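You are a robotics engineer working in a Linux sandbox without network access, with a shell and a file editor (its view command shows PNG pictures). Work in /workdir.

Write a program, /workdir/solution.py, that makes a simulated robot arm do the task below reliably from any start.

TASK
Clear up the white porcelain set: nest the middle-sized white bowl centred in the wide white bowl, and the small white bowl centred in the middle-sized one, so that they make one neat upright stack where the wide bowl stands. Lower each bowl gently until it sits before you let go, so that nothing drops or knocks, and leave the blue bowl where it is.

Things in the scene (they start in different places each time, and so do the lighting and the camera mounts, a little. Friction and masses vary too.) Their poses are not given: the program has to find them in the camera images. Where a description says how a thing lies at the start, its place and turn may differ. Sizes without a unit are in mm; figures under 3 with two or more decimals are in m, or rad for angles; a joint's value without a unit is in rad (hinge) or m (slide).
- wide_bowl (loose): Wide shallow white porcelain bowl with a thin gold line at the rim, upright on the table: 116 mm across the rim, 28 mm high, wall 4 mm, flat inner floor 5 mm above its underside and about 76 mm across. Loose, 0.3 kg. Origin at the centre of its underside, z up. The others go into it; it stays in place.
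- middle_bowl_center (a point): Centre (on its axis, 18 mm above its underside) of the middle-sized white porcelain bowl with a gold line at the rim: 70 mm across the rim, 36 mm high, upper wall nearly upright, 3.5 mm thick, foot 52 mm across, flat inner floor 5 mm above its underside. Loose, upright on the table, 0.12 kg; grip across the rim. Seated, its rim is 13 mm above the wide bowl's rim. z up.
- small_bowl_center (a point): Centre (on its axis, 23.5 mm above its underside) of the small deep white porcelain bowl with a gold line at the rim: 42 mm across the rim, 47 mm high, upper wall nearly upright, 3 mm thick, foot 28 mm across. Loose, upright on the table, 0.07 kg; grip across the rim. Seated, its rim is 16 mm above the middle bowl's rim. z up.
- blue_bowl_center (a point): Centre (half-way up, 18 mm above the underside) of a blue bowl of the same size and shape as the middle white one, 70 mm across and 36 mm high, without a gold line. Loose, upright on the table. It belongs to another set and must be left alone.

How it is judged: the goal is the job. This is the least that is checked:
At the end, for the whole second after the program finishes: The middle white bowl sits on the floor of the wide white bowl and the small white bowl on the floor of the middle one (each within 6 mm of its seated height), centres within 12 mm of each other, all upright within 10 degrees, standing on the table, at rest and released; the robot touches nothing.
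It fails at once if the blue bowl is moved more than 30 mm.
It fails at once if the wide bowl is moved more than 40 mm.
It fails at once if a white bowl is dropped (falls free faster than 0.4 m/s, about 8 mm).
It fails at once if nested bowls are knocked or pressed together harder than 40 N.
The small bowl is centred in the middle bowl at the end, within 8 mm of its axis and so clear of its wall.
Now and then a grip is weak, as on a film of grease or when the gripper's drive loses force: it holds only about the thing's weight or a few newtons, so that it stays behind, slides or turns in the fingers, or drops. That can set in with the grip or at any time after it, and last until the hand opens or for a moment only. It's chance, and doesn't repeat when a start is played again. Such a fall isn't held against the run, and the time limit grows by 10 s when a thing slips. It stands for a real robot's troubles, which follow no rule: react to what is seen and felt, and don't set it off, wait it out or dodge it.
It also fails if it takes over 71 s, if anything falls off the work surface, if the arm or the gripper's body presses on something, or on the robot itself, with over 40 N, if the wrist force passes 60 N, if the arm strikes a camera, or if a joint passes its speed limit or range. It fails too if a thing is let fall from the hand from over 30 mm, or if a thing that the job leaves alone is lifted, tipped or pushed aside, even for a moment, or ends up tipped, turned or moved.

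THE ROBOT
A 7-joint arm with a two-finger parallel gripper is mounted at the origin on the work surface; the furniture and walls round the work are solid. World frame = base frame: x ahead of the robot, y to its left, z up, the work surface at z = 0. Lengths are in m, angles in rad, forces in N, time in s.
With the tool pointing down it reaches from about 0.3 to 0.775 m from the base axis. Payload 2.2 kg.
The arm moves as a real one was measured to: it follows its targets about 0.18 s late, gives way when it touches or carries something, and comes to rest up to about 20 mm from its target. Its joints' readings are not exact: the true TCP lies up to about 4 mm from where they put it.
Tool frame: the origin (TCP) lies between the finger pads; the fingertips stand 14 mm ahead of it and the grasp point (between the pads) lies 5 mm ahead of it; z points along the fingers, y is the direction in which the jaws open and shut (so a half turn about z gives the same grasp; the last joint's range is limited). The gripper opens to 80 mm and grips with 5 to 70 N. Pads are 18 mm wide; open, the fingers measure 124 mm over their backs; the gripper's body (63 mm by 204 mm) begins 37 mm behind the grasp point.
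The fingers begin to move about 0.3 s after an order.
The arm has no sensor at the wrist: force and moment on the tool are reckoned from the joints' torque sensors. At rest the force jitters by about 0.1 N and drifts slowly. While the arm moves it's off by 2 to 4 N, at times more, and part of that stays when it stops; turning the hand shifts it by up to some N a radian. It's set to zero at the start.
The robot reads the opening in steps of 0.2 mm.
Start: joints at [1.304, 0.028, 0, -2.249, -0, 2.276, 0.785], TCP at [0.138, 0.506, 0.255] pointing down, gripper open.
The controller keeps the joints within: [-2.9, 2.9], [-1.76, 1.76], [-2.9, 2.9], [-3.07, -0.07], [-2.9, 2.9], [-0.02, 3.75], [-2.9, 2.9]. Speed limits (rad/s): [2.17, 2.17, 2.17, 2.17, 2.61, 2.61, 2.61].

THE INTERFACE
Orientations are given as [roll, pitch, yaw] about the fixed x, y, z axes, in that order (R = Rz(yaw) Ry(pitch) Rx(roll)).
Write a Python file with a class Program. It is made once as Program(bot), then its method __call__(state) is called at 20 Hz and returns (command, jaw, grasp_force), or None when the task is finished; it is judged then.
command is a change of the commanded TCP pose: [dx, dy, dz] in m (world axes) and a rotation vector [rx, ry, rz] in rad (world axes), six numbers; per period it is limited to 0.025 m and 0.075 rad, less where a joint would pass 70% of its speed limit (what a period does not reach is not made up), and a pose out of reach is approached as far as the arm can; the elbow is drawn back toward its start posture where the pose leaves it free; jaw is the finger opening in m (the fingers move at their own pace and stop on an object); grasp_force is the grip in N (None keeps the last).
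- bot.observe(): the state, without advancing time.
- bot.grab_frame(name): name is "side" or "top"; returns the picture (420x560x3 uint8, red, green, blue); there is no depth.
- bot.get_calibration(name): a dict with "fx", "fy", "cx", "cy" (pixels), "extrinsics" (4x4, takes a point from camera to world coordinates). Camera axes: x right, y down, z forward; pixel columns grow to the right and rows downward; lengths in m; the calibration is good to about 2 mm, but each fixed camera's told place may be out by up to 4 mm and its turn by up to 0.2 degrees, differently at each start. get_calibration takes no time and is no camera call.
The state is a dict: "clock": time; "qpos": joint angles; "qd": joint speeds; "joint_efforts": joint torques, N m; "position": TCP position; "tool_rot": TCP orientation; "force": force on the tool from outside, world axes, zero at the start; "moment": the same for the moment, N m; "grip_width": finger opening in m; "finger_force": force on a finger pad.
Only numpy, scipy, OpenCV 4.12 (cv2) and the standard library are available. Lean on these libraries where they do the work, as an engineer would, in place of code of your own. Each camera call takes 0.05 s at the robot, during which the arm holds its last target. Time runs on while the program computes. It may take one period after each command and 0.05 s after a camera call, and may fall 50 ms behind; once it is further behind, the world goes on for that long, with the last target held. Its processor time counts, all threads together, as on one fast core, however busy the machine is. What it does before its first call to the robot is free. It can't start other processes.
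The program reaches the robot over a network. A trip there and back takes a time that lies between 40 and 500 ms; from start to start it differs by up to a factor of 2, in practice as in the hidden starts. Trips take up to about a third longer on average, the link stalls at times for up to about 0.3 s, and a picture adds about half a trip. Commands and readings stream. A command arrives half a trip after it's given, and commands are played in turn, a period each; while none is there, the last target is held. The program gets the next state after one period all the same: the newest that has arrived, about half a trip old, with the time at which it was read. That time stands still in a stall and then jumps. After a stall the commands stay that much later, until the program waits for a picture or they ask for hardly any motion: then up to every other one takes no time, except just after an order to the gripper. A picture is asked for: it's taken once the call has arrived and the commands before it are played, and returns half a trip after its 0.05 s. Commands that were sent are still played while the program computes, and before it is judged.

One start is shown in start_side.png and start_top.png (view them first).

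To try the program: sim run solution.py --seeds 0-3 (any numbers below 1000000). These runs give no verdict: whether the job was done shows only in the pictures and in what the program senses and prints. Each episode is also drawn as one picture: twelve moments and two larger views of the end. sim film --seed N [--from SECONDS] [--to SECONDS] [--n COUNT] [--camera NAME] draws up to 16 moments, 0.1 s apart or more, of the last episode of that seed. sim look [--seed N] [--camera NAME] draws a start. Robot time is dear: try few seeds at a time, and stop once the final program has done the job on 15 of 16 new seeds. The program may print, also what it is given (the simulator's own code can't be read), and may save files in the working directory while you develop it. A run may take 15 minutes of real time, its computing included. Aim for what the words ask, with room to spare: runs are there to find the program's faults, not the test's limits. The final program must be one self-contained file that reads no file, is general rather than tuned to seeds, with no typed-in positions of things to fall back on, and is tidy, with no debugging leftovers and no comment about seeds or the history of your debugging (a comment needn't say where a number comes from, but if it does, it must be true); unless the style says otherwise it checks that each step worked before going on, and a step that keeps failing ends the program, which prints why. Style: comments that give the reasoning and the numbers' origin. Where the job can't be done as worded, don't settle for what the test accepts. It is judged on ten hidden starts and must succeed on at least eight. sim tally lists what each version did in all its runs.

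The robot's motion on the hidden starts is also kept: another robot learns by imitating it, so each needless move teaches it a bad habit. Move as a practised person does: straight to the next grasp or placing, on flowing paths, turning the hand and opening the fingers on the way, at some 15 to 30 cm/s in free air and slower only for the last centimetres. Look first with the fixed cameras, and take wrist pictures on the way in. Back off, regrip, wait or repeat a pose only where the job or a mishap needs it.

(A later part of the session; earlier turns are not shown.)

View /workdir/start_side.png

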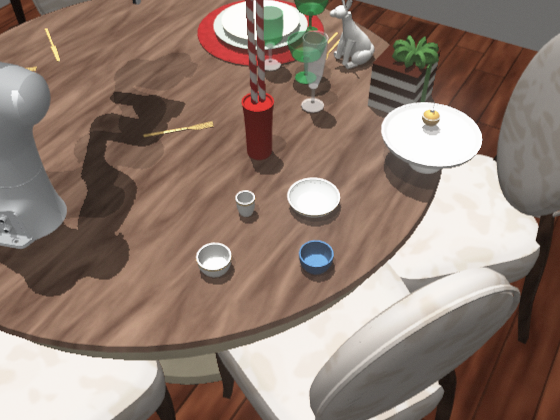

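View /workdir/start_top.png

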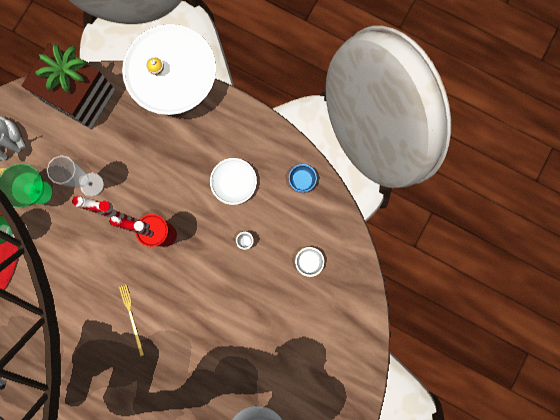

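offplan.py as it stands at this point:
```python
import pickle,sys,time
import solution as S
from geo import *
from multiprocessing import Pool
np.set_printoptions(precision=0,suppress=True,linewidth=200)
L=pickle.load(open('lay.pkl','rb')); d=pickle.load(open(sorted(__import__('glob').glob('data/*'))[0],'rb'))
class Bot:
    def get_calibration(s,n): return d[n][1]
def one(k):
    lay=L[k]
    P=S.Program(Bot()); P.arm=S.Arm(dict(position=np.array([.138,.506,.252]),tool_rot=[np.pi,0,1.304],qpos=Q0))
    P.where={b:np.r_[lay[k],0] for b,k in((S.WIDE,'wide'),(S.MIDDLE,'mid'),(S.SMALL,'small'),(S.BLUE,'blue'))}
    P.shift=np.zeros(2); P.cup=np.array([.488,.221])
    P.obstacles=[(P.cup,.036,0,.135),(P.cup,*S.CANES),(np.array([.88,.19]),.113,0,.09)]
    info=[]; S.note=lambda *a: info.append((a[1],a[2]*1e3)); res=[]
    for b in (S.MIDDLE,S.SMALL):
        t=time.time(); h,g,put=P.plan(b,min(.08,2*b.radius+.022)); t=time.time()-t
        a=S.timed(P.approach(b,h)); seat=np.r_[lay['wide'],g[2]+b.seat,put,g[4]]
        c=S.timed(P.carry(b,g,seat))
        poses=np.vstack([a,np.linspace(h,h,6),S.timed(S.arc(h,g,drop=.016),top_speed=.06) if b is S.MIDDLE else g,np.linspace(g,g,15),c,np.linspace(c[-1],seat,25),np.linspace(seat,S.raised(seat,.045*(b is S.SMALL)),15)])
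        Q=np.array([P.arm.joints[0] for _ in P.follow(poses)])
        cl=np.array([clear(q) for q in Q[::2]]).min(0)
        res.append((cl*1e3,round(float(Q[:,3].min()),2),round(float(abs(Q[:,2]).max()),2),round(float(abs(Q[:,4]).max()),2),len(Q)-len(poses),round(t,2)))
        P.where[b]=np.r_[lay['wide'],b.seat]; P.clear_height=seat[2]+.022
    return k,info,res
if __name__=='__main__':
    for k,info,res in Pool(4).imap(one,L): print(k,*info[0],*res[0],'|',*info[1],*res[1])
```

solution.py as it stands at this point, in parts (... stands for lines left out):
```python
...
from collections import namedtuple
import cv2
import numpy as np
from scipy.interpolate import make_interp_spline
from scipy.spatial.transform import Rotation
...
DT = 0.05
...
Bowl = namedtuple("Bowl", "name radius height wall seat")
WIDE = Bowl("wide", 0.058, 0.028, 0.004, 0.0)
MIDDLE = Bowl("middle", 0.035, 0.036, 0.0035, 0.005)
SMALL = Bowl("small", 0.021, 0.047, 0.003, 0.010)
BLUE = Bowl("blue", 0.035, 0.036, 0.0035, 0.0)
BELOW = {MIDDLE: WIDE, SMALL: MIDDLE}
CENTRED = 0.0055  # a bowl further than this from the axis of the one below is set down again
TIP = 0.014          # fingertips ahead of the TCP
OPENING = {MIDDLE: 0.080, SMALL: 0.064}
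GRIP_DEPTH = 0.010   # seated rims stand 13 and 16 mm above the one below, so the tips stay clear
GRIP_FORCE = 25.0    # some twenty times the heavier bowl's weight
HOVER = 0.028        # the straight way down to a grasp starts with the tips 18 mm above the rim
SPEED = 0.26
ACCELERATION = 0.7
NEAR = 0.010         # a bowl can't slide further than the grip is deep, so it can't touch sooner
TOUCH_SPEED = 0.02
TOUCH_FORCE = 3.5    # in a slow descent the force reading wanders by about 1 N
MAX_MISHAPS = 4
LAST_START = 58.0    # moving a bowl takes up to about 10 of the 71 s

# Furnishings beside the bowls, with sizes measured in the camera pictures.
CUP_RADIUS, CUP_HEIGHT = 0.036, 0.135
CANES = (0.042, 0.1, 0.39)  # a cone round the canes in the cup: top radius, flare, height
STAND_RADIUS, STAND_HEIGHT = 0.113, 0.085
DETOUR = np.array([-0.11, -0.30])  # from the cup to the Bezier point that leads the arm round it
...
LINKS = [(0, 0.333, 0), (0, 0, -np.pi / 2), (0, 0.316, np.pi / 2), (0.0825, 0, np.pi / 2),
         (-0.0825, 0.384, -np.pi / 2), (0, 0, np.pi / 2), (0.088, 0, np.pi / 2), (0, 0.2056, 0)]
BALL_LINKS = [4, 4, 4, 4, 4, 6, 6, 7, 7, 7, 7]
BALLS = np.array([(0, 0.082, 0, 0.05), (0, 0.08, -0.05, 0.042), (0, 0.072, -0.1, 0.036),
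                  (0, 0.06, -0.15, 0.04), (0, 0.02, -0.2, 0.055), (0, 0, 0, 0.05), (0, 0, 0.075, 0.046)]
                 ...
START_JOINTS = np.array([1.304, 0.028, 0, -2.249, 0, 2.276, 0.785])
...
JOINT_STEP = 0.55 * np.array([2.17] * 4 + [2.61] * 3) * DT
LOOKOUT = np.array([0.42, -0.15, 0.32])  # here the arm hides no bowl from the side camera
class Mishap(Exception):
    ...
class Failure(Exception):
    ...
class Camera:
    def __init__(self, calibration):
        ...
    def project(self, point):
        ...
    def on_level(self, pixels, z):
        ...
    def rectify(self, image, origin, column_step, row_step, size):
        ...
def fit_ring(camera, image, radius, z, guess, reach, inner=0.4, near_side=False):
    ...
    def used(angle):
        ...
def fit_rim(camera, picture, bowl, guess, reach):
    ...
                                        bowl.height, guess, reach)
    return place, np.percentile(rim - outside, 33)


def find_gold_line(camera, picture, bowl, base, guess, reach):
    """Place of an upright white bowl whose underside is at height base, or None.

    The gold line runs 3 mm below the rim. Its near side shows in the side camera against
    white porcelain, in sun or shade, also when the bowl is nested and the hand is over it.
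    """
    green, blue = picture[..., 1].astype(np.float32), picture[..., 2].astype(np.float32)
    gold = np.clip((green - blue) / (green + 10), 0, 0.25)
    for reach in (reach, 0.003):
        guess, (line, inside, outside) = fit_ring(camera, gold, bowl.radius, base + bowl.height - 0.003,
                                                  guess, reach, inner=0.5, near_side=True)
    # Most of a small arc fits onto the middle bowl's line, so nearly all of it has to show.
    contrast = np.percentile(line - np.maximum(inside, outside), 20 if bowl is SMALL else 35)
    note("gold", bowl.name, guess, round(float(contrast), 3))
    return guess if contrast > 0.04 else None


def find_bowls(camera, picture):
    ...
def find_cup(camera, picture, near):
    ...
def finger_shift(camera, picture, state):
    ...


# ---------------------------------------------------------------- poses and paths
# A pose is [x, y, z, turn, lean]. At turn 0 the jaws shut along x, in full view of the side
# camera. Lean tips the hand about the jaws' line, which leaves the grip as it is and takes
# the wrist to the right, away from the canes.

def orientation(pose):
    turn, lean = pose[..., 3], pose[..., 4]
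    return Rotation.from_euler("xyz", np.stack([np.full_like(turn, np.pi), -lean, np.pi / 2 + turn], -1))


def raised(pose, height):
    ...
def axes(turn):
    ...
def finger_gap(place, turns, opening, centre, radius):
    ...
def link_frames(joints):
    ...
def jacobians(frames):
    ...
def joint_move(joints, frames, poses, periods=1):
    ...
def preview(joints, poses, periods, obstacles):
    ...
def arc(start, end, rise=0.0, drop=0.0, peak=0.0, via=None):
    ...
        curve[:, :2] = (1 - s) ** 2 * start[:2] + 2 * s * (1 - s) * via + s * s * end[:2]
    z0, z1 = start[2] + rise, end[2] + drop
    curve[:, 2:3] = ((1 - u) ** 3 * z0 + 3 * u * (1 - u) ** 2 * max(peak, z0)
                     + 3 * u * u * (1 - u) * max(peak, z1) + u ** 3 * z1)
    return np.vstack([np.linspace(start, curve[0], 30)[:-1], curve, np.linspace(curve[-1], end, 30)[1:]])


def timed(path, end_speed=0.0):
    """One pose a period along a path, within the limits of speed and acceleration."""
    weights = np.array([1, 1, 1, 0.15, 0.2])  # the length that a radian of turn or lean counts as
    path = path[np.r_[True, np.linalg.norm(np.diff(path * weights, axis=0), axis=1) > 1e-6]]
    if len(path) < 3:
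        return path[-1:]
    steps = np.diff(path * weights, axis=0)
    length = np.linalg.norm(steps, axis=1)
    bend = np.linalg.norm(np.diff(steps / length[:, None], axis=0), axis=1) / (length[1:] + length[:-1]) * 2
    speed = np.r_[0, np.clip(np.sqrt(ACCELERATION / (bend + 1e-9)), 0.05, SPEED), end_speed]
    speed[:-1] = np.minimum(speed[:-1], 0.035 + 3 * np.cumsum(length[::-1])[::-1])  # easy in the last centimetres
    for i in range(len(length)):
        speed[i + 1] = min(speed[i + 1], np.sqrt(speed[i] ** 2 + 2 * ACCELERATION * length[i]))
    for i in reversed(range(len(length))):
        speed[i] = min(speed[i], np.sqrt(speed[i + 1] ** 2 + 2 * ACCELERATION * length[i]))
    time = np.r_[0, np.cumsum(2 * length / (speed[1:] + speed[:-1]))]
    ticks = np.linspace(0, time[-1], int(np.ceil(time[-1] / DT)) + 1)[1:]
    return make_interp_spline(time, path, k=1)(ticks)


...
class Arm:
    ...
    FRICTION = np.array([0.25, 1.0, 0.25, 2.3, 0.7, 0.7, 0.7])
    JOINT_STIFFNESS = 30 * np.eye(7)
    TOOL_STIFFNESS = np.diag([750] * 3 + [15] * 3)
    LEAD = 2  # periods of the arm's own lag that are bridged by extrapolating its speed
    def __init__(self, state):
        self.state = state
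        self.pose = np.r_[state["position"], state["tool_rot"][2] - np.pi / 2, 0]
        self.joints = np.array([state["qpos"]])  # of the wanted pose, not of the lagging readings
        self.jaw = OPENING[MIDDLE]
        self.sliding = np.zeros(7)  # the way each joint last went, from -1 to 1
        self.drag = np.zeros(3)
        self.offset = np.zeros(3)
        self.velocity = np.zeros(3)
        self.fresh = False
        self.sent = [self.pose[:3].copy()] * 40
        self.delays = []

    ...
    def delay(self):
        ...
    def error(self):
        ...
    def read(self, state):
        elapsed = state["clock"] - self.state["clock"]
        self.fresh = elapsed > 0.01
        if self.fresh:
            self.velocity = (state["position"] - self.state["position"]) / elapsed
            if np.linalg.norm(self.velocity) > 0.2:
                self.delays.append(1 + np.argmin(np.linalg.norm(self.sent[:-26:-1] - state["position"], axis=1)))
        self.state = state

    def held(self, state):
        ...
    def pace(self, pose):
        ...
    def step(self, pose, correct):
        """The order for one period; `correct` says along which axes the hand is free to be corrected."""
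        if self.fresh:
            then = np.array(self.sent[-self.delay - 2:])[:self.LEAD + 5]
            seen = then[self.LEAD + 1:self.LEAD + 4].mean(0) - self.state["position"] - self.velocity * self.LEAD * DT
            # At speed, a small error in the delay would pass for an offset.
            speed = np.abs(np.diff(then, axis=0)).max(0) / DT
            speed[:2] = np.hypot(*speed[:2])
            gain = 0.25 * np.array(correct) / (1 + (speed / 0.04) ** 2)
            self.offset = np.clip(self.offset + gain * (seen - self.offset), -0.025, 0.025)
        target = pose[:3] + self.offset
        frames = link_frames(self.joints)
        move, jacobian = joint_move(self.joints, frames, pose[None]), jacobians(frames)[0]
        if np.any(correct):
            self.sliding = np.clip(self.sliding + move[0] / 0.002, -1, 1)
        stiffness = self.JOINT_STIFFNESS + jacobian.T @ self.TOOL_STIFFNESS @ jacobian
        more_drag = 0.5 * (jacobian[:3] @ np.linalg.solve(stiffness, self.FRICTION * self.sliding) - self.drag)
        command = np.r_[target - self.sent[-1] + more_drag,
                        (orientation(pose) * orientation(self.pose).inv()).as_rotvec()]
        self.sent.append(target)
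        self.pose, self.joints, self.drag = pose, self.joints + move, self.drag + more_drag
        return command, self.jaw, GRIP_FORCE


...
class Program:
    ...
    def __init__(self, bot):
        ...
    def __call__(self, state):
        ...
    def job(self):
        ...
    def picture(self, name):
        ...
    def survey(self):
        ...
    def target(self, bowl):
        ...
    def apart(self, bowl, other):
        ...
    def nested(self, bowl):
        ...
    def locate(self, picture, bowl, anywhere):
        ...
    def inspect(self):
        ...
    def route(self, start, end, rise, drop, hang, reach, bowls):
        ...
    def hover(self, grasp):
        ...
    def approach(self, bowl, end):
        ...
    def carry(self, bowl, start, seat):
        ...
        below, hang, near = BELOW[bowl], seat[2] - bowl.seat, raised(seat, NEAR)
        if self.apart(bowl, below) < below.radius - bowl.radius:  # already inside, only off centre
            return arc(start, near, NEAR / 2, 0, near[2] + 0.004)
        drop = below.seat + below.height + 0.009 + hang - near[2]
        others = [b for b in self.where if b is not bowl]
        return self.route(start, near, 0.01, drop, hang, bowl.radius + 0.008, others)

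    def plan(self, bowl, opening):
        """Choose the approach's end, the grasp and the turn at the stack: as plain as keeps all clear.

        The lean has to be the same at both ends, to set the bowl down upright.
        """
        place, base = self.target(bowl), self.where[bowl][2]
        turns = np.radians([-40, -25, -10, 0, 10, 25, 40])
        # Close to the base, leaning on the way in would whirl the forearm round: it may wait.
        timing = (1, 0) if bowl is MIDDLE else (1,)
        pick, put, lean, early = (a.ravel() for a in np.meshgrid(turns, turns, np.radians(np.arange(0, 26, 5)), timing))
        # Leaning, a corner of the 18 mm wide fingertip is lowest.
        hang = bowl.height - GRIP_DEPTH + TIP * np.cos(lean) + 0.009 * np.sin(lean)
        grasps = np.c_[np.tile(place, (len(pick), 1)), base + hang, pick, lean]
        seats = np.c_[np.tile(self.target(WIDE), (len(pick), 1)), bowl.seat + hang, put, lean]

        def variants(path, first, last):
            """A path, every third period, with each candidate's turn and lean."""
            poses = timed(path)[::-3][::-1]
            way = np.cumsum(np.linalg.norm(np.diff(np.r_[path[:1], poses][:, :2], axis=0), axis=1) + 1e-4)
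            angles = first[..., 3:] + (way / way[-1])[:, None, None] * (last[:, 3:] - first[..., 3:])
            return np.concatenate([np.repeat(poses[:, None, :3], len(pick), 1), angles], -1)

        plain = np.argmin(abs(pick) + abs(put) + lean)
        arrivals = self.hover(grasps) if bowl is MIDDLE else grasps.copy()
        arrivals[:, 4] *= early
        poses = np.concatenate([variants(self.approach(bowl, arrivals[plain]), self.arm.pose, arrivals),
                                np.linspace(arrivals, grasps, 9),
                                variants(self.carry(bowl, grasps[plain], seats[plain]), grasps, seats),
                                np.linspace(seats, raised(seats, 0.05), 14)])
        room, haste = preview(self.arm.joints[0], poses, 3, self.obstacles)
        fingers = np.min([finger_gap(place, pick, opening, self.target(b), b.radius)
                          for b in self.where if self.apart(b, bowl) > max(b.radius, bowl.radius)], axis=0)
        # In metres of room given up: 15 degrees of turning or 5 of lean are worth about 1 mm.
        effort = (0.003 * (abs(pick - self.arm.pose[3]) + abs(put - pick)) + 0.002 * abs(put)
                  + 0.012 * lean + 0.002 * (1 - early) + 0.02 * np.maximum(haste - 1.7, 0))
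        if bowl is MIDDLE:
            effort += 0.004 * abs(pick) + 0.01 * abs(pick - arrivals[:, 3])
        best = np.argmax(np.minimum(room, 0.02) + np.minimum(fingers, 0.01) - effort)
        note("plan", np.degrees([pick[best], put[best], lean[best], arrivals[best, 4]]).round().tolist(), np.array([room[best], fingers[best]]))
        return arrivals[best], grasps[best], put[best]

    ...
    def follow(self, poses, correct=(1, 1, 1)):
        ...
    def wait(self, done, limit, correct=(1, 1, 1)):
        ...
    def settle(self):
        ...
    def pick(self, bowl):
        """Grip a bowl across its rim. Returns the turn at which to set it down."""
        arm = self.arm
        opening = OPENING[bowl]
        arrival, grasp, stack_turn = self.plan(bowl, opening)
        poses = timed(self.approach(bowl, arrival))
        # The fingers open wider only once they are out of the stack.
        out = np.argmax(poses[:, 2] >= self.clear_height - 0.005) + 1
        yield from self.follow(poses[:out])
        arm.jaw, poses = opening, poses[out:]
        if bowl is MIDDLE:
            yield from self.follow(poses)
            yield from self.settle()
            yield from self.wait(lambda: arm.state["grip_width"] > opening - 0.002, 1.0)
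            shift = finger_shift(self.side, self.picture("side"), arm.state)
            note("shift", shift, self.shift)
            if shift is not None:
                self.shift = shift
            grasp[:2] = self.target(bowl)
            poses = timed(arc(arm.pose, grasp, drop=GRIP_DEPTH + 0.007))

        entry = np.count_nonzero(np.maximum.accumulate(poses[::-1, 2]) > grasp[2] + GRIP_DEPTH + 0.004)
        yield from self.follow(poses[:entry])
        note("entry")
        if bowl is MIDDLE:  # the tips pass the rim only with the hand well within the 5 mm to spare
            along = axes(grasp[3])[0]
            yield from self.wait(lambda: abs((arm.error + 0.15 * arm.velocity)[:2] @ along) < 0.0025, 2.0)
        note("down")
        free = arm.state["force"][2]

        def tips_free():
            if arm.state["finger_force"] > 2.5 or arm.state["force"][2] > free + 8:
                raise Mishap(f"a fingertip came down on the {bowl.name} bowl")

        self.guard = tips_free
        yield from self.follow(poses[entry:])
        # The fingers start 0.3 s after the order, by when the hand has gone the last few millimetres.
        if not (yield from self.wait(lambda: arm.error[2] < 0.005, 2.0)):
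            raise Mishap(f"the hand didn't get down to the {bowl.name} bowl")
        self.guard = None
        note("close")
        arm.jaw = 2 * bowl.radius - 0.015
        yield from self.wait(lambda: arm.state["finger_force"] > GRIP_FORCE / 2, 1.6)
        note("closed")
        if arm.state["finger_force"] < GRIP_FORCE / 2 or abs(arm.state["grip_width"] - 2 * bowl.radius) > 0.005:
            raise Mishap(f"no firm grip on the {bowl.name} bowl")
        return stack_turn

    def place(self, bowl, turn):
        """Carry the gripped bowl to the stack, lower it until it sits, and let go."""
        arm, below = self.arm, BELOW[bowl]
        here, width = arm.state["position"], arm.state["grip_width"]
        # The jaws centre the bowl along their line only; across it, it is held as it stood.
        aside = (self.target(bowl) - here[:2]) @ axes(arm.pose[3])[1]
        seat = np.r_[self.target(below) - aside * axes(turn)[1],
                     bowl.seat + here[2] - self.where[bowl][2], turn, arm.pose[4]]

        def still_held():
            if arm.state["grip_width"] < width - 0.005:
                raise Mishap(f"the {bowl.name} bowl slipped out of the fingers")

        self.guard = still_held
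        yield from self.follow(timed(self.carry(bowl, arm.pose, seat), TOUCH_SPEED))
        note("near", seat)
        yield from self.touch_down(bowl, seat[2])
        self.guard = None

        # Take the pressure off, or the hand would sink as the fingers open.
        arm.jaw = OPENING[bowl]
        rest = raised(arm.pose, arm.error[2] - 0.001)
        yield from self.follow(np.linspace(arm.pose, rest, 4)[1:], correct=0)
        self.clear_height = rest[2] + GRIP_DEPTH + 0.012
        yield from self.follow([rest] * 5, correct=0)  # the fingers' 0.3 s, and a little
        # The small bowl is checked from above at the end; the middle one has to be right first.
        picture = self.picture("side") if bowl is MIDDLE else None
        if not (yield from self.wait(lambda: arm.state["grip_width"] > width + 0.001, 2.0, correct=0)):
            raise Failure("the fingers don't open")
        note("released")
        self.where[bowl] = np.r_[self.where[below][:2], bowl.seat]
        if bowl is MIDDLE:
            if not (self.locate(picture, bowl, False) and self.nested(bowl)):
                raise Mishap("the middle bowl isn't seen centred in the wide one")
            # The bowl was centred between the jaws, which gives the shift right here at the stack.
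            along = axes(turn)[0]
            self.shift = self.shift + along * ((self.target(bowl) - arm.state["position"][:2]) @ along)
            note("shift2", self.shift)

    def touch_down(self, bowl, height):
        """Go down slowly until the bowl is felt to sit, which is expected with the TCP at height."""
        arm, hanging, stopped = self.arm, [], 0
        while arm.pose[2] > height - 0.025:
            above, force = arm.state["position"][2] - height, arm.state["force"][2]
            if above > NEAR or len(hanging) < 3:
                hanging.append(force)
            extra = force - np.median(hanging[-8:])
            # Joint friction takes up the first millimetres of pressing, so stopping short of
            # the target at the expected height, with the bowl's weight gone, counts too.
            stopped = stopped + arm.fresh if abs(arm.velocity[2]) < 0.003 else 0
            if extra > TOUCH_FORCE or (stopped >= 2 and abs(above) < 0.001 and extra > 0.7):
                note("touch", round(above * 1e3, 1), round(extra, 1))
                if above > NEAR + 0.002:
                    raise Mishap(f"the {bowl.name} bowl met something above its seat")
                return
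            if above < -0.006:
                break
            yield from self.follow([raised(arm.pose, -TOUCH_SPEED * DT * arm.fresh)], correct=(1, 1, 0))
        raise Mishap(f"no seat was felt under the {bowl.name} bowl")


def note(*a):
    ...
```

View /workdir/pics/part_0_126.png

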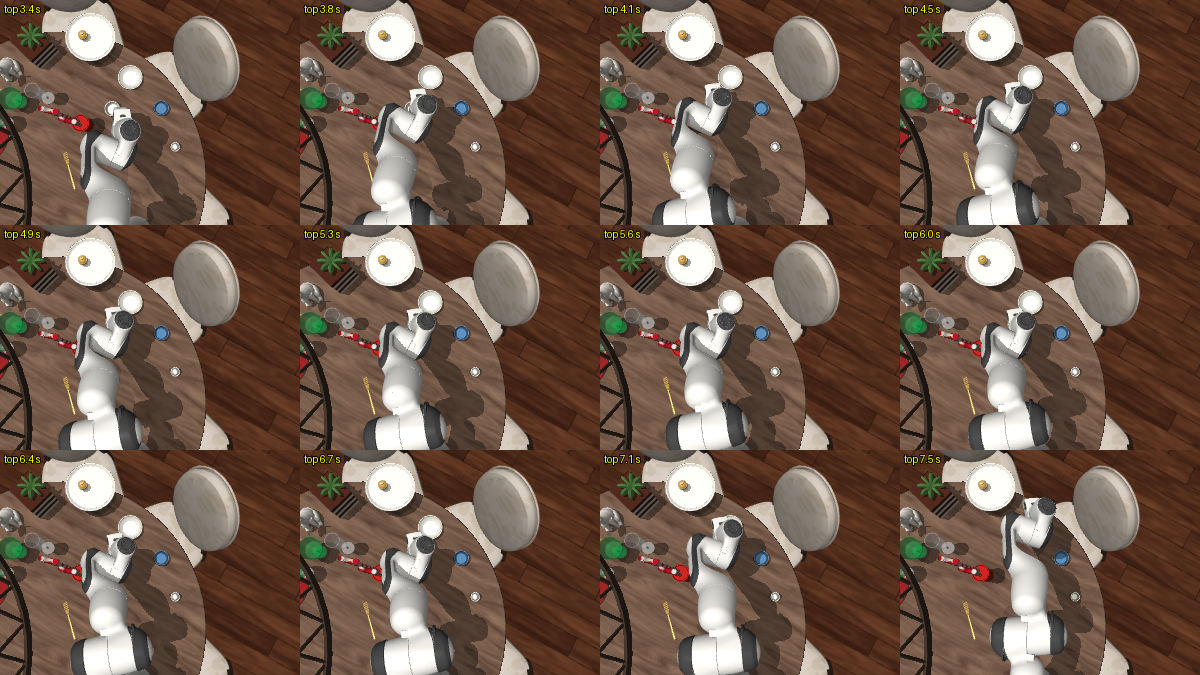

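```bash
cd /workdir; python3 - <<'E'
s=open('solution.py').read()
def rep(a,b):
    global s
    assert a in s,a
    s=s.replace(a,b)
rep("def timed(path, end_speed=0.0)","def timed(path, end_speed=0.0, top_speed=SPEED)"); rep("0.05, SPEED)","0.05, top_speed)")
rep("    weights = np.array([1, 1, 1, 0.15, 0.2])  # the length that a radian of turn or lean counts as\n","")
s=s.replace("path * weights","path * POSE_SCALE")
rep("def orientation(pose):","POSE_SCALE = np.array([1, 1, 1, 0.15, 0.35])  # in timing, the length that a radian counts as\nPlan = namedtuple(\"Plan\", \"arrival grasp stack_turn speed room\")\n\n\ndef orientation(pose):")
rep("def plan(self, bowl, opening):","def plan(self, bowl, speed):")
rep("finger_gap(place, pick, opening,","finger_gap(place, pick, OPENING[bowl],")
rep("def variants(path, first, last):","def variants(path, first, last, speed=SPEED):"); rep("poses = timed(path)[::-3]","poses = timed(path, top_speed=speed)[::-3]")
rep("self.arm.pose, arrivals),","self.arm.pose, arrivals, speed),")
rep("return arrivals[best], grasps[best], put[best]","return Plan(arrivals[best], grasps[best], put[best], speed, room[best])")
rep('''        arrival, grasp, stack_turn = self.plan(bowl, opening)
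        poses = timed(self.approach(bowl, arrival))
''','''        plan = self.plan(bowl, SPEED)
        if plan.room < 0.01:  # at a slower pace the elbow swings out less
            plan = max(plan, self.plan(bowl, 0.16), key=lambda p: p.room + 0.04 * p.speed)
        grasp = plan.grasp
        poses = timed(self.approach(bowl, plan.arrival), top_speed=plan.speed)
''')
rep("return stack_turn","return plan.stack_turn")
rep("        self.offset = np.zeros(3)\n","        self.offset = np.array([0.002, -0.002, 0.0027])  # the constant part of the same fit\n")
rep("        self.sent = [self.pose[:3].copy()] * 40\n        self.delays = []\n","        self.sent = [self.pose] * 40\n        self.delays = []\n        self.backlog = 0.0  # periods by which a stall of the link may have put the commands behind\n")
rep('''            if np.linalg.norm(self.velocity) > 0.2:
                self.delays.append(1 + np.argmin(np.linalg.norm(self.sent[:-26:-1] - state["position"], axis=1)))
''','''            if elapsed > 2.5 * DT:
                self.backlog = min(self.backlog + elapsed / DT - 1, 10)
            if np.linalg.norm(self.velocity) > 0.14 and not self.backlog:
                recent = np.array(self.sent[:-26:-1])[:, :3]
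                self.delays.append(1 + np.argmin(np.linalg.norm(recent - state["position"], axis=1)))
''')
rep('''/ DT))
        self.state = state
''','''/ DT))
        self.state, self.backlog = state, 0.0
''')
a=s.index("            then = np.array(self.sent"); b=s.index("        frames = link_frames(self.joints)\n        move, jacobian")
s=s[:a]+'''            due = np.mean(self.sent[self.LEAD - self.delay - 1:][:3], axis=0)[:3]
            seen = due - self.state["position"] - self.velocity * self.LEAD * DT
            # At speed, a small error in the delay would pass for an offset, so little is learnt.
            then = self.sent[-self.delay - 2 - round(self.backlog):][:self.LEAD + 5 + round(self.backlog)]
            speed = abs(np.diff(then, axis=0) * POSE_SCALE).max(0) / DT
            speed = speed[:3] + 0.3 * np.linalg.norm(speed)
            gain = 0.25 * np.array(correct) / (1 + (speed / 0.04) ** 2)
            self.offset = np.clip(self.offset + gain * (seen - self.offset), -0.025, 0.025)
        if np.linalg.norm((pose - self.pose) * POSE_SCALE) < 0.0005:  # the link catches up in lulls
            self.backlog = max(self.backlog - 0.5, 0.0)
        target = pose + np.r_[self.offset, 0, 0]
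'''+s[b:]
rep("np.r_[target - self.sent[-1] + more_drag,","np.r_[(target - self.sent[-1])[:3] + more_drag,")
rep('''        yield from self.wait(lambda: arm.state["finger_force"] > GRIP_FORCE / 2, 1.6)
''','''        offset = arm.offset
        yield from self.wait(lambda: arm.state["finger_force"] > GRIP_FORCE / 2, 1.6)
        arm.offset = offset  # what it took to nudge the arm at rest is no guide to the next move
''')
rep("seat), TOUCH_SPEED))","seat), TOUCH_SPEED), correct=(1, 1, 0))")
rep("lambda: arm.error[2] < 0.005, 2.0","lambda: (abs(arm.error) < 0.005).all(), 2.0")
rep("didn't get down to","didn't get to")
open('solution.py','w').write(s)
s=open('offplan.py').read()
rep("h,g,put=P.plan(b,min(.08,2*b.radius+.022));","pl=P.plan(b,S.SPEED); pl=max(pl,P.plan(b,.16),key=lambda p:p.room+.04*p.speed) if pl.room<.01 else pl; h,g,put=pl[:3]; info2.append((np.degrees([g[3],put,g[4],h[4]]),pl.speed,round(pl.room*1e3)));")
rep("info=[];","info=[]; info2=[];"); rep("return k,info,res","return k,info2,res"); rep("P.approach(b,h))","P.approach(b,h),top_speed=pl.speed)"); rep(",top_speed=.06","")
open('offplan.py','w').write(s)
E
OMP_NUM_THREADS=1 python3 offplan.py | grep -E "^(105|110|113|118|119|126|133|135|136|138|140|147)"; sh r.sh 10-13
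```

```text
105 [0. 0. 0. 0.] 0.26 31 [ 25. 107.  64.] -2.82 0.57 0.31 0 0.57 | [0. 0. 0. 0.] 0.26 69 [ 65. 113. 178.] -2.27 0.09 0.08 0 0.28
110 [10. 10. 10. 10.] 0.26 19 [ 17. 107.  37.] -2.93 0.84 0.63 1 0.62 | [25. 25. 25. 25.] 0.26 18 [23. 86. 36.] -2.12 0.28 0.42 0 0.25
113 [ 0.  0. 25.  0.] 0.26 31 [ 35.  92. 139.] -2.93 0.7 0.92 1 0.51 | [ 0.  0. 25. 25.] 0.26 31 [ 31.  92. 139.] -2.18 0.31 0.66 0 0.22
118 [ 0.  0. 10.  0.] 0.26 24 [ 23. 100. 161.] -2.94 0.73 0.62 1 0.51 | [ 0.  0. 25. 25.] 0.26 21 [22. 85. 26.] -2.23 0.32 0.57 0 0.23
119 [10. 10. 10. 10.] 0.26 21 [21. 98. 25.] -2.9 0.76 0.67 2 0.54 | [10. 10.  0.  0.] 0.26 21 [ 31. 123.  25.] -2.32 0.08 0.2 0 0.27
126 [ 0.  0. 25. 25.] 0.16 18 [18. 86. 85.] -2.91 0.83 1.0 0 1.12 | [0. 0. 0. 0.] 0.26 62 [ 66. 147.  66.] -2.63 0.17 0.42 0 0.31
133 [10. 10. 20. 20.] 0.26 16 [ 18. 111. 122.] -2.9 0.86 0.87 2 0.58 | [10. 10.  0.  0.] 0.26 128 [122. 170. 283.] -2.6 0.19 0.65 0 0.28
135 [-10.  25.   0.   0.] 0.26 21 [ 19.  77. 170.] -2.91 0.67 0.39 1 0.57 | [25. 25.  0.  0.] 0.26 13 [ 7. 77. 59.] -2.34 0.04 0.04 0 0.26
136 [ 0.  0. 10. 10.] 0.26 20 [ 15. 108.  63.] -2.85 0.66 0.59 0 0.61 | [0. 0. 0. 0.] 0.26 162 [156. 198. 285.] -2.57 0.12 0.31 0 0.26
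138 [-10.  10.  10.  10.] 0.26 19 [ 18. 107.  34.] -2.93 0.82 0.71 1 0.62 | [25. 25. 25. 25.] 0.26 11 [11. 60. 34.] -2.46 0.32 0.58 0 0.29
140 [ 0.  0. 25. 25.] 0.16 27 [ 24.  94. 105.] -2.9 0.79 0.95 0 1.26 | [0. 0. 0. 0.] 0.26 121 [115. 164. 135.] -2.09 0.14 0.54 1 0.25
147 [-10.  25.   0.   0.] 0.26 21 [ 18.  71. 167.] -2.87 0.62 0.36 0 0.58 | [25. 25.  0.  0.] 0.26 22 [ 18.  71. 167.] -2.36 0.06 0.05 0 0.29
seed 10: ran (18.98 s, 0.32 s of it while the program computed)
  peaks (forces smoothed over 0.04 s; joint_speed as a share of its limit): {'wrist_N': 7.17, 'joint_speed': 0.44}
  printed:
    0.4 0 survey [-1.7  4. ] [488.  222.1] [880.1 192.2]
    0.4 0 plan [0.0, 0.0, 0.0, 0.0] [63.  46.4]
    5.12 81 fingers 0.53
    5.12 81 shift [-1.7 13.2] [-0.9  2. ] | err [ 1.7 -1.7 -7.1] off [ 3.1 -3.1 -0.8] F [-2.3 -0.4 -0.6] w 79.9
    5.42 87 entry | err [1.3 9.8 7.5] off [ 1.4 -1.9  4.5] F [-2.2 -0.4 -1. ] w 79.9
    5.42 87 down | err [1.3 9.8 7.5] off [ 1.4 -1.9  4.5] F [-2.2 -0.4 -1. ] w 79.9
    6.07 100 close | err [-1.4  0.1  3.4] off [ 2.1 -1.8  3.8] F [-1.4 -0.5 -0.2] w 79.9
    6.76 114 closed | err [-1.2 -0.5 -0.1] off [ 2.1 -1.8  3.8] F [-1.6  0.   0.7] w 69.0
    8.3 145 near [450.  -20.8  44.9   0.    0. ] | err [ 3.  -0.9 21.9] off [ 3.5 -0.9  3.8] F [ 0.  -0.3  0.9] w 69.0
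    9.37 166 touch -0.3 1.2 | err [ 1.4  0.  10.7] off [ 2.3 -0.8  3.8] F [-2.3 -2.3  3.1] w 69.0
    10.11 174 released | err [2.2 0.4 1. ] off [ 2.3 -0.8  3.8] F [-2.7 -2.   0.5] w 79.7
    10.11 174 gold middle [448.8  -9.1] 0.114
    10.11 174 shift2 [-3.4 13.2] | err [2.2 0.4 1. ] off [ 2.3 -0.8  3.8] F [-2.7 -2.   0.5] w 79.7
    10.11 174 plan [0.0, 0.0, 0.0, 0.0] [113.3  18.2]
    11.68 204 entry | err [-13.   11.3  22.2] off [-2.6  0.3  0.5] F [-1.  -0.7  0.3] w 64.0
    11.68 204 down | err [-13.   11.3  22.2] off [-2.6  0.3  0.5] F [-1.  -0.7  0.3] w 64.0
    12.24 215 close | err [-4.9  3.1 -0.3] off [-0.2 -1.1  2.5] F [-0.6 -1.   1.3] w 64.0
    12.96 230 closed | err [-0.   0.7  0.2] off [-0.2 -1.1  2.5] F [-0.4 -0.8  0.4] w 40.9
    14.63 263 near [452.2 -21.7  61.2   0.    0. ] | err [-3.2  0.9 26.5] off [-0.1 -3.2  2.5] F [-1.9 -0.6 -0.4] w 40.6
    15.68 284 touch -0.3 2.0 | err [ 0.8 -0.7 10.7] off [ 1.8 -2.7  2.5] F [-2.4  0.5  1.5] w 40.6
    16.28 296 released | err [ 2.1 -0.9  1. ] off [ 1.8 -2.7  2.5] F [-2.3 -0.4 -1.4] w 44.0
    17.61 317 gold wide [-0.5  0. ] 85 | err [-3.2 -0.   1.4] off [-0.4 -1.3  1.8] F [-1.2 -1.3 -1.4] w 64.0
    17.61 317 gold middle [448.8  -9.1] 0.116
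    17.61 317 gold small [451.3 -11.6] 0.095
    The three white bowls are stacked.
    log/r_1799222053860.pkl delay 10 final [ 1. -2.  5.] [ 2.5 -2.5  5. ]
seed 11: ran (17.52 s, 0.33 s of it while the program computed)
  peaks (forces smoothed over 0.04 s; joint_speed as a share of its limit): {'wrist_N': 5.15, 'joint_speed': 0.55}
  printed:
    0.27 0 survey [6.5 3.3] [482.5 220.4] [874.6 191.4]
    0.27 0 plan [0.0, 0.0, 0.0, 0.0] [70.7 34.9]
    4.51 73 fingers 0.51
    4.51 73 shift [-0.1  7.5] [3.2 1.6] | err [-6.6  5.4  2.9] off [-3.9  2.7  4.2] F [ 0.8 -1.   2.9] w 79.9
    4.76 78 entry | err [-9.6 11.1 13.8] off [ 0.7 -1.2  2.7] F [ 0.9 -0.5  2.7] w 79.9
    4.91 81 down | err [-5.6  7.5 10.6] off [ 0.8 -1.5  2.6] F [0.6 0.9 2.8] w 79.9
    5.41 91 close | err [-1.4  1.7  4.9] off [ 1.9 -2.3  3.1] F [ 0.1 -0.9  2.4] w 79.9
    5.96 102 closed | err [-1.4 -1.1 -0.8] off [ 1.9 -2.3  3.1] F [ 1.3 -1.8  1.9] w 67.9
    7.36 130 near [437.8  39.3  44.2   0.    0. ] | err [ 0.2  0.5 16.2] off [ 3.3 -2.3  3.1] F [0.7 0.  1.7] w 67.9
    8.16 146 touch -0.2 15.6 | err [0.6 0.2 5.8] off [ 2.5 -0.5  3.1] F [-3.7 -2.4 17.5] w 67.9
    8.72 154 released | err [1.3 0.4 1. ] off [ 2.5 -0.5  3.1] F [ 1.1 -2.5  1.5] w 79.0
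    8.72 154 gold middle [438.2  46. ] 0.087
    8.72 154 shift2 [-0.8  7.5] | err [1.3 0.4 1. ] off [ 2.5 -0.5  3.1] F [ 1.1 -2.5  1.5] w 79.0
    8.72 154 plan [0.0, 0.0, 0.0, 0.0] [ 87.2 186.8]
    10.62 190 entry | err [-0.8  4.5 19.6] off [ 1.1 -0.8  1.7] F [ 1.2 -0.6  0.2] w 64.0
    10.62 190 down | err [-0.8  4.5 19.6] off [ 1.1 -0.8  1.7] F [ 1.2 -0.6  0.2] w 64.0
    11.06 199 close | err [-0.8  3.2  4.7] off [ 1.8 -2.3  1.7] F [ 1.1 -3.   2.2] w 64.0
    11.72 212 closed | err [ 0.6  0.3 -1. ] off [ 1.8 -2.3  1.7] F [ 1.4 -2.   0.3] w 41.3
    13.67 251 near [439.1  38.8  60.    0.    0. ] | err [-2.6 -0.6 20.2] off [ 1.4 -3.1  1.7] F [ 0.4 -1.1  0.5] w 41.3
    14.47 267 touch -0.1 10.5 | err [1.1 0.9 5.9] off [ 2.3 -1.1  1.7] F [-2.9  0.  10. ] w 41.3
    14.97 277 released | err [2.  0.9 1. ] off [ 2.3 -1.1  1.7] F [-0.2 -0.8  2.6] w 44.0
    16.19 297 gold wide [-0.5  0. ] 120 | err [-3.3  0.3  2.3] off [-0.7  0.4  1.9] F [ 2.5 -1.7  0.7] w 64.0
    16.19 297 gold middle [438.2  46. ] 0.093
    16.19 297 gold small [440.2  45.5] 0.089
    The three white bowls are stacked.
    log/r_1799222052418.pkl delay 6 final [ 1. -2.  5.] [ 2.  -0.5  5. ]
seed 12: ran (19.41 s, 0.35 s of it while the program computed)
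  peaks (forces smoothed over 0.04 s; joint_speed as a share of its limit): {'wrist_N': 5.22, 'joint_speed': 0.45}
  printed:
    0.34 0 survey [-4.  -2.3] [487.9 223.2] [880.5 193.3]
    0.34 0 plan [0.0, 0.0, 0.0, 0.0] [ 38.7 104.5]
    5.12 84 fingers 0.72
    5.12 84 shift [-3.3  6.7] [-2.  -1.1] | err [-1.1  0.6 -5.9] off [ 0.4 -1.8  0.6] F [-2.9  1.5  0.5] w 79.9
    5.37 89 entry | err [-2.3  7.4  6.2] off [ 1.2 -1.4  4.8] F [-3.   1.6  0.1] w 79.9
    5.37 89 down | err [-2.3  7.4  6.2] off [ 1.2 -1.4  4.8] F [-3.   1.6  0.1] w 79.9
    5.92 100 close | err [-1.9 -0.3  4.9] off [ 2.1 -1.1  4.7] F [-2.6 -0.2  0.6] w 79.9
    6.53 112 closed | err [-0.3  0.   0.3] off [ 2.1 -1.1  4.7] F [-1.1  0.7  0.9] w 67.9
    8.27 147 near [476.5  71.1  45.3   0.    0. ] | err [-0.6  0.5 18. ] off [ 2.5 -2.8  4.7] F [-1.7 -0.5  0.3] w 67.9
    9.22 166 touch -0.3 5.4 | err [ 1.2 -0.   8.7] off [ 2.2 -0.8  4.7] F [-3. -0.  5.] w 67.9
    9.84 174 released | err [1.9 0.5 1. ] off [ 2.2 -0.8  4.7] F [-2.4  0.   2.2] w 79.4
    9.84 174 gold middle [473.1  74.7] 0.115
    9.84 174 shift2 [-5.2  6.7] | err [1.9 0.5 1. ] off [ 2.2 -0.8  4.7] F [-2.4  0.   2.2] w 79.4
    9.84 174 plan [0.0, 0.0, 0.0, 0.0] [ 55.  251.2]
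    11.93 214 entry | err [-1.2 10.7 21. ] off [ 0.3 -1.3  2.3] F [-2.2  1.8  1.7] w 64.0
    11.93 214 down | err [-1.2 10.7 21. ] off [ 0.3 -1.3  2.3] F [-2.2  1.8  1.7] w 64.0
    12.44 224 close | err [-1.4  2.5  3.1] off [ 1.9 -2.6  2. ] F [-2.5 -0.5  0.3] w 64.0
    13.13 238 closed | err [ 1.1 -0.3 -0.9] off [ 1.9 -2.6  2. ] F [-3.1  1.4 -0.8] w 40.2
    15.34 282 near [478.3  67.7  60.1   0.    0. ] | err [-2.6  3.1 22. ] off [ 1.6 -2.1  2. ] F [-2.4 -0.9 -0.7] w 40.2
    16.23 300 touch -0.1 4.6 | err [1.1 0.7 7.9] off [ 2.2 -1.4  2. ] F [-4.8  0.7  4.7] w 40.2
    16.79 311 released | err [2.2 0.4 0.8] off [ 2.2 -1.4  2. ] F [-3.5  0.8  1.6] w 44.0
    18.06 331 gold wide [-0.5 -1. ] 102 | err [-3.1 -0.3  1.5] off [-0.9 -0.3  2.3] F [-2.1 -0.3 -0.1] w 64.0
    18.06 331 gold middle [473.1  74.7] 0.122
    18.06 331 gold small [475.6  73.2] 0.087
    The three white bowls are stacked.
    log/r_1799222049853.pkl delay 8 final [ 0.5 -2.   5. ] [ 2.5 -1.5  5. ]
seed 13: ran (18.25 s, 0.33 s of it while the program computed)
  peaks (forces smoothed over 0.04 s; joint_speed as a share of its limit): {'wrist_N': 7.24, 'joint_speed': 0.62}
  printed:
    0.38 0 survey [-4.5  1.3] [489.3 221.9] [883.5 191.2]
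    0.38 0 plan [0.0, 0.0, 0.0, 0.0] [45.3 61.6]
    4.58 75 fingers 0.72
    4.58 75 shift [-3.9  6.1] [-2.2  0.6] | err [-4.3  3.2 -0.4] off [-1.2  0.6  3.3] F [2.2 0.3 2.9] w 79.9
    4.83 80 entry | err [-6.   7.8 12.4] off [ 2.  -1.   4.1] F [1.8 0.6 2.3] w 79.9
    4.92 82 down | err [-4.5  7.8 12.2] off [ 2.2 -1.3  4.1] F [1.5 1.2 2.1] w 79.9
    5.47 93 close | err [-0.4  1.4  4.2] off [ 2.2 -2.5  3.3] F [1.4 0.6 1.8] w 79.9
    6.08 105 closed | err [-1.4 -1.4  0.1] off [ 2.2 -2.5  3.3] F [1.6 1.9 1.3] w 67.9
    7.52 134 near [522.9   5.   45.1   0.    0. ] | err [-0.1 -0.4 25.3] off [ 3.3 -1.7  3.3] F [2.7 0.2 1.5] w 67.9
    8.52 154 touch -0.0 3.1 | err [ 1.   0.2 10. ] off [ 2.1 -1.5  3.3] F [1.8 0.5 4.5] w 67.9
    9.24 162 released | err [1.5 0.2 0.8] off [ 2.1 -1.5  3.3] F [2.3 0.4 2. ] w 79.2
    9.24 162 gold middle [521.   12.4] 0.108
    9.24 162 shift2 [-3.4  6.1] | err [1.5 0.2 0.8] off [ 2.1 -1.5  3.3] F [2.3 0.4 2. ] w 79.2
    9.24 162 plan [0.0, 0.0, 0.0, 0.0] [58.7 27.7]
    10.88 193 entry | err [-16.6   5.1  20.6] off [-0.5 -1.2  0.2] F [2.8 1.2 0.5] w 64.0
    10.88 193 down | err [-16.6   5.1  20.6] off [-0.5 -1.2  0.2] F [2.8 1.2 0.5] w 64.0
    11.28 201 close | err [-2.1  2.4  4.9] off [-0.1 -1.8  1. ] F [1.  1.4 1.2] w 64.0
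    12.03 216 closed | err [ 1.5 -0.3 -1.4] off [-0.1 -1.8  1. ] F [ 0.5  0.3 -0.3] w 40.6
    13.78 251 near [524.4   6.   59.6   0.    0. ] | err [-3.8 -0.5 18.4] off [-1.5 -2.8  1. ] F [2.4 0.5 1.8] w 40.6
    14.68 269 touch -0.5 7.4 | err [-0.9 -0.9  7.5] off [ 3.6 -1.2  1. ] F [-1.   0.3  9.1] w 40.6
    15.32 282 released | err [ 2.3 -0.9  1. ] off [ 3.6 -1.2  1. ] F [ 1.  -0.  -0.5] w 42.4
    16.9 305 gold wide [0. 0.] 92 | err [-3.5 -0.4  1.2] off [-1.5  0.4  2.6] F [4.  0.2 0.5] w 64.0
    16.9 305 gold middle [521.   12.4] 0.111
    16.9 305 gold small [523.    8.9] 0.101
    The three white bowls are stacked.
    log/r_1799222052798.pkl delay 8 final [2. 0. 5.] [ 2.  -3.5  5. ]
seed 10 drawn, picture: /workdir/pics/film_26_10.png
seed 11 drawn, picture: /workdir/pics/film_26_11.png
seed 12 drawn, picture: /workdir/pics/film_26_12.png
seed 13 drawn, picture: /workdir/pics/film_26_13.png
4 run
```

```bash
cd /workdir; python3 - <<'E'
s=open('solution.py').read()
def rep(a,b):
    global s
    assert a in s,a
    s=s.replace(a,b)
rep("base + bowl.height - 0.003,","base + bowl.height - 0.0035,"); rep("runs 3 mm below","runs 3.5 mm below")
rep("TOUCH_SPEED = 0.02\n","NEAR_SPEED = 0.022\nTOUCH_SPEED = 0.012   # for the last 5 mm\n")
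rep("seat), TOUCH_SPEED)","seat), NEAR_SPEED)")
rep("            yield from self.follow([raised(arm.pose, -TOUCH_SPEED * DT * arm.fresh)]","            speed = NEAR_SPEED if arm.pose[2] > height + 0.005 else TOUCH_SPEED\n            yield from self.follow([raised(arm.pose, -speed * DT * arm.fresh)]")
rep('note("touch", round(above * 1e3, 1), round(extra, 1))','note("touch", round(above * 1e3, 1), round(extra, 1))')
open('solution.py','w').write(s)
E
cat > r.sh <<'E'
cat solution.py dbg_tail.py > dbg.py; sim run dbg.py --seeds $1 > out_$1.txt; grep -E "^seed.*(ran|:)|peaks|Mishap|Stopped|final|touch|Error|error|line |plan|slip|fingers" out_$1.txt | grep -v drawn | sed 's/(forces smoothed.*limit)//' | cut -c1-150
E
sh r.sh 14-21
```

```text
seed 14: ran (17.63 s, 0.32 s of it while the program computed)
  peaks : {'wrist_N': 2.38, 'joint_speed': 0.56}
    0.32 0 plan [0.0, 0.0, 20.0, 20.0] [25.2 82.3]
    4.66 78 fingers 0.69
    8.9 163 touch 0.2 5.6 | err [0.9 0.7 5.3] off [ 1.6 -3.2  4.7] F [-2.5  1.9  4.7] w 69.0
    9.53 171 plan [0.0, 0.0, 0.0, 0.0] [121.1  29.6]
    14.71 273 touch -0.2 0.9 | err [ 0.8 -0.2  3.7] off [ 2.1 -0.3  2.1] F [-0.3  0.9  0.5] w 40.9
    log/r_1799222137980.pkl delay 7 final [-0.5 -1.   5. ] [ 0.5 -2.5  5. ]
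seed 15: ran (18.9 s, 0.38 s of it while the program computed)
  peaks : {'wrist_N': 7.08, 'joint_speed': 0.43}
    0.35 0 plan [0.0, 0.0, 0.0, 0.0] [40.3 74.8]
    4.61 77 fingers 0.75
    9.12 167 touch 3.5 3.8 | err [ 1.6  0.1 11.6] off [ 2.2 -2.6  4.8] F [-3.1  0.2  6.3] w 67.9
    9.93 175 plan [0.0, 0.0, 0.0, 0.0] [151.7  90. ]
    15.51 285 touch -0.1 2.0 | err [ 1.2 -0.9  5. ] off [ 1.9 -1.6  1.4] F [-2.4 -0.   4.2] w 41.3
    log/r_1799222151494.pkl delay 9 final [ 3. -2.  5.] [ 0.5 -1.5  5. ]
seed 16: ran (18.16 s, 0.36 s of it while the program computed)
  peaks : {'wrist_N': 2.46, 'joint_speed': 0.57}
    0.43 0 plan [0.0, 25.0, 15.0, 15.0] [20.7 71.3]
    5.21 84 fingers 0.65
    9.17 163 touch 0.1 2.6 | err [ 1.2 -0.5  3.4] off [ 2.9 -3.7  3.3] F [-0.1  2.1  1.2] w 68.3
    9.94 171 plan [25.0, 25.0, 15.0, 15.0] [23.1 37. ]
    14.91 269 touch 0.2 4.6 | err [-0.4 -0.6  2.9] off [2.8 0.5 1.8] F [-0.9  0.3  4.6] w 40.4
    log/r_1799222141322.pkl delay 8 final [-3.  -1.5  5. ] [ 1.5 -2.   5. ]
seed 17: ran (23.29 s, 0.53 s of it while the program computed)
  peaks : {'wrist_N': 4.06, 'joint_speed': 0.44}
    0.27 0 plan [0.0, 0.0, 0.0, 0.0] [30.1 19.4]
    4.57 78 fingers 0.74
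    Mishap: the middle bowl slipped out of the fingers
    8.21 145 plan [0.0, 0.0, 0.0, 0.0] [36.1 19.4]
    9.82 170 fingers 0.71
    13.82 250 touch -0.2 2.0 | err [ 0.4 -0.2  6.1] off [2.3 1.2 5.8] F [-1.9 -1.1  2.7] w 67.9
    14.38 258 plan [0.0, 0.0, 0.0, 0.0] [59.5 98.8]
    20.16 372 touch -0.3 0.9 | err [ 1.  -0.3  6. ] off [ 1.5 -2.9  1.9] F [-3.1  0.9  2.9] w 40.9
    log/r_1799222159608.pkl delay 8 final [ 1.5 -2.   5. ] [ 2.5 -3.   5. ]
seed 18: ran (17.86 s, 0.29 s of it while the program computed)
  peaks : {'wrist_N': 3.05, 'joint_speed': 0.66}
    0.28 0 plan [0.0, 0.0, 0.0, 0.0] [84.6 90.8]
    4.87 80 fingers 0.71
    8.92 161 touch -0.2 1.8 | err [0.6 0.6 4.3] off [ 2.1 -1.   3.1] F [-0.  -1.4  3.1] w 68.1
    9.53 169 plan [0.0, 0.0, 0.0, 0.0] [77.8 48. ]
    14.79 273 touch 0.5 5.9 | err [0.7 0.2 2.6] off [ 2.3 -1.1  1.3] F [-2.6 -2.7  6.5] w 40.2
    log/r_1799222192201.pkl delay 7 final [ 0.5 -1.5  5. ] [ 1.5 -1.   5. ]
seed 19: ran (20.83 s, 0.35 s of it while the program computed)
  peaks : {'wrist_N': 3.21, 'joint_speed': 0.7}
    0.52 0 plan [0.0, 10.0, 25.0, 0.0] [ 18.7 229.2]
    5.39 85 fingers 0.75
    10.9 195 touch 0.1 1.2 | err [ 1.  -0.3  2.2] off [  3.5 -14.8  -2.9] F [-0.8  2.  -0.8] w 68.6
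    11.59 203 plan [10.0, 10.0, 25.0, 25.0] [24.6 48.3]
    17.38 317 touch 0.4 1.0 | err [ 0.5 -0.3  3.1] off [  4.9 -12.3  -3.9] F [-2.3  1.5  0.7] w 40.9
    log/r_1799222202540.pkl delay 7 final [ 0.  -1.5  5. ] [ 2.5 -1.   5. ]
seed 20: ran (17.92 s, 0.33 s of it while the program computed)
  peaks : {'wrist_N': 2.56, 'joint_speed': 0.6}
    0.38 0 plan [0.0, 0.0, 0.0, 0.0] [54.8 12.6]
    5.13 82 fingers 0.59
    9.03 160 touch -0.2 0.8 | err [0.8 0.4 3.1] off [ 2.4 -2.1  2.4] F [-2.7 -1.   2.2] w 68.6
    9.67 168 plan [0.0, 0.0, 0.0, 0.0] [59.3 33.7]
    14.87 270 touch 0.2 2.0 | err [0.4 0.4 4.1] off [ 1.9 -4.1  2.7] F [-2.6  1.6  2.5] w 41.1
    log/r_1799222199766.pkl delay 8 final [0.  1.5 5. ] [0.5 2.  5. ]
seed 21: ran (18.92 s, 0.31 s of it while the program computed)
  peaks : {'wrist_N': 3.05, 'joint_speed': 0.48}
    0.28 0 plan [0.0, 0.0, 0.0, 0.0] [71.4 26.9]
    4.46 76 fingers 0.74
    8.46 156 touch 0.5 1.7 | err [-0.4  0.6  4.4] off [ 2.2 -3.   4.9] F [1.3 0.2 1.8] w 68.1
    9.12 164 plan [0.0, 0.0, 0.0, 0.0] [ 78.2 116. ]
    15.92 298 touch 0.6 2.4 | err [ 0.7 -0.4  4.5] off [ 1.7 -3.8  3.9] F [1.1 1.5 2.5] w 40.2
    log/r_1799222209569.pkl delay 7 final [0.5 2.  5. ] [1. 3. 5.]
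```

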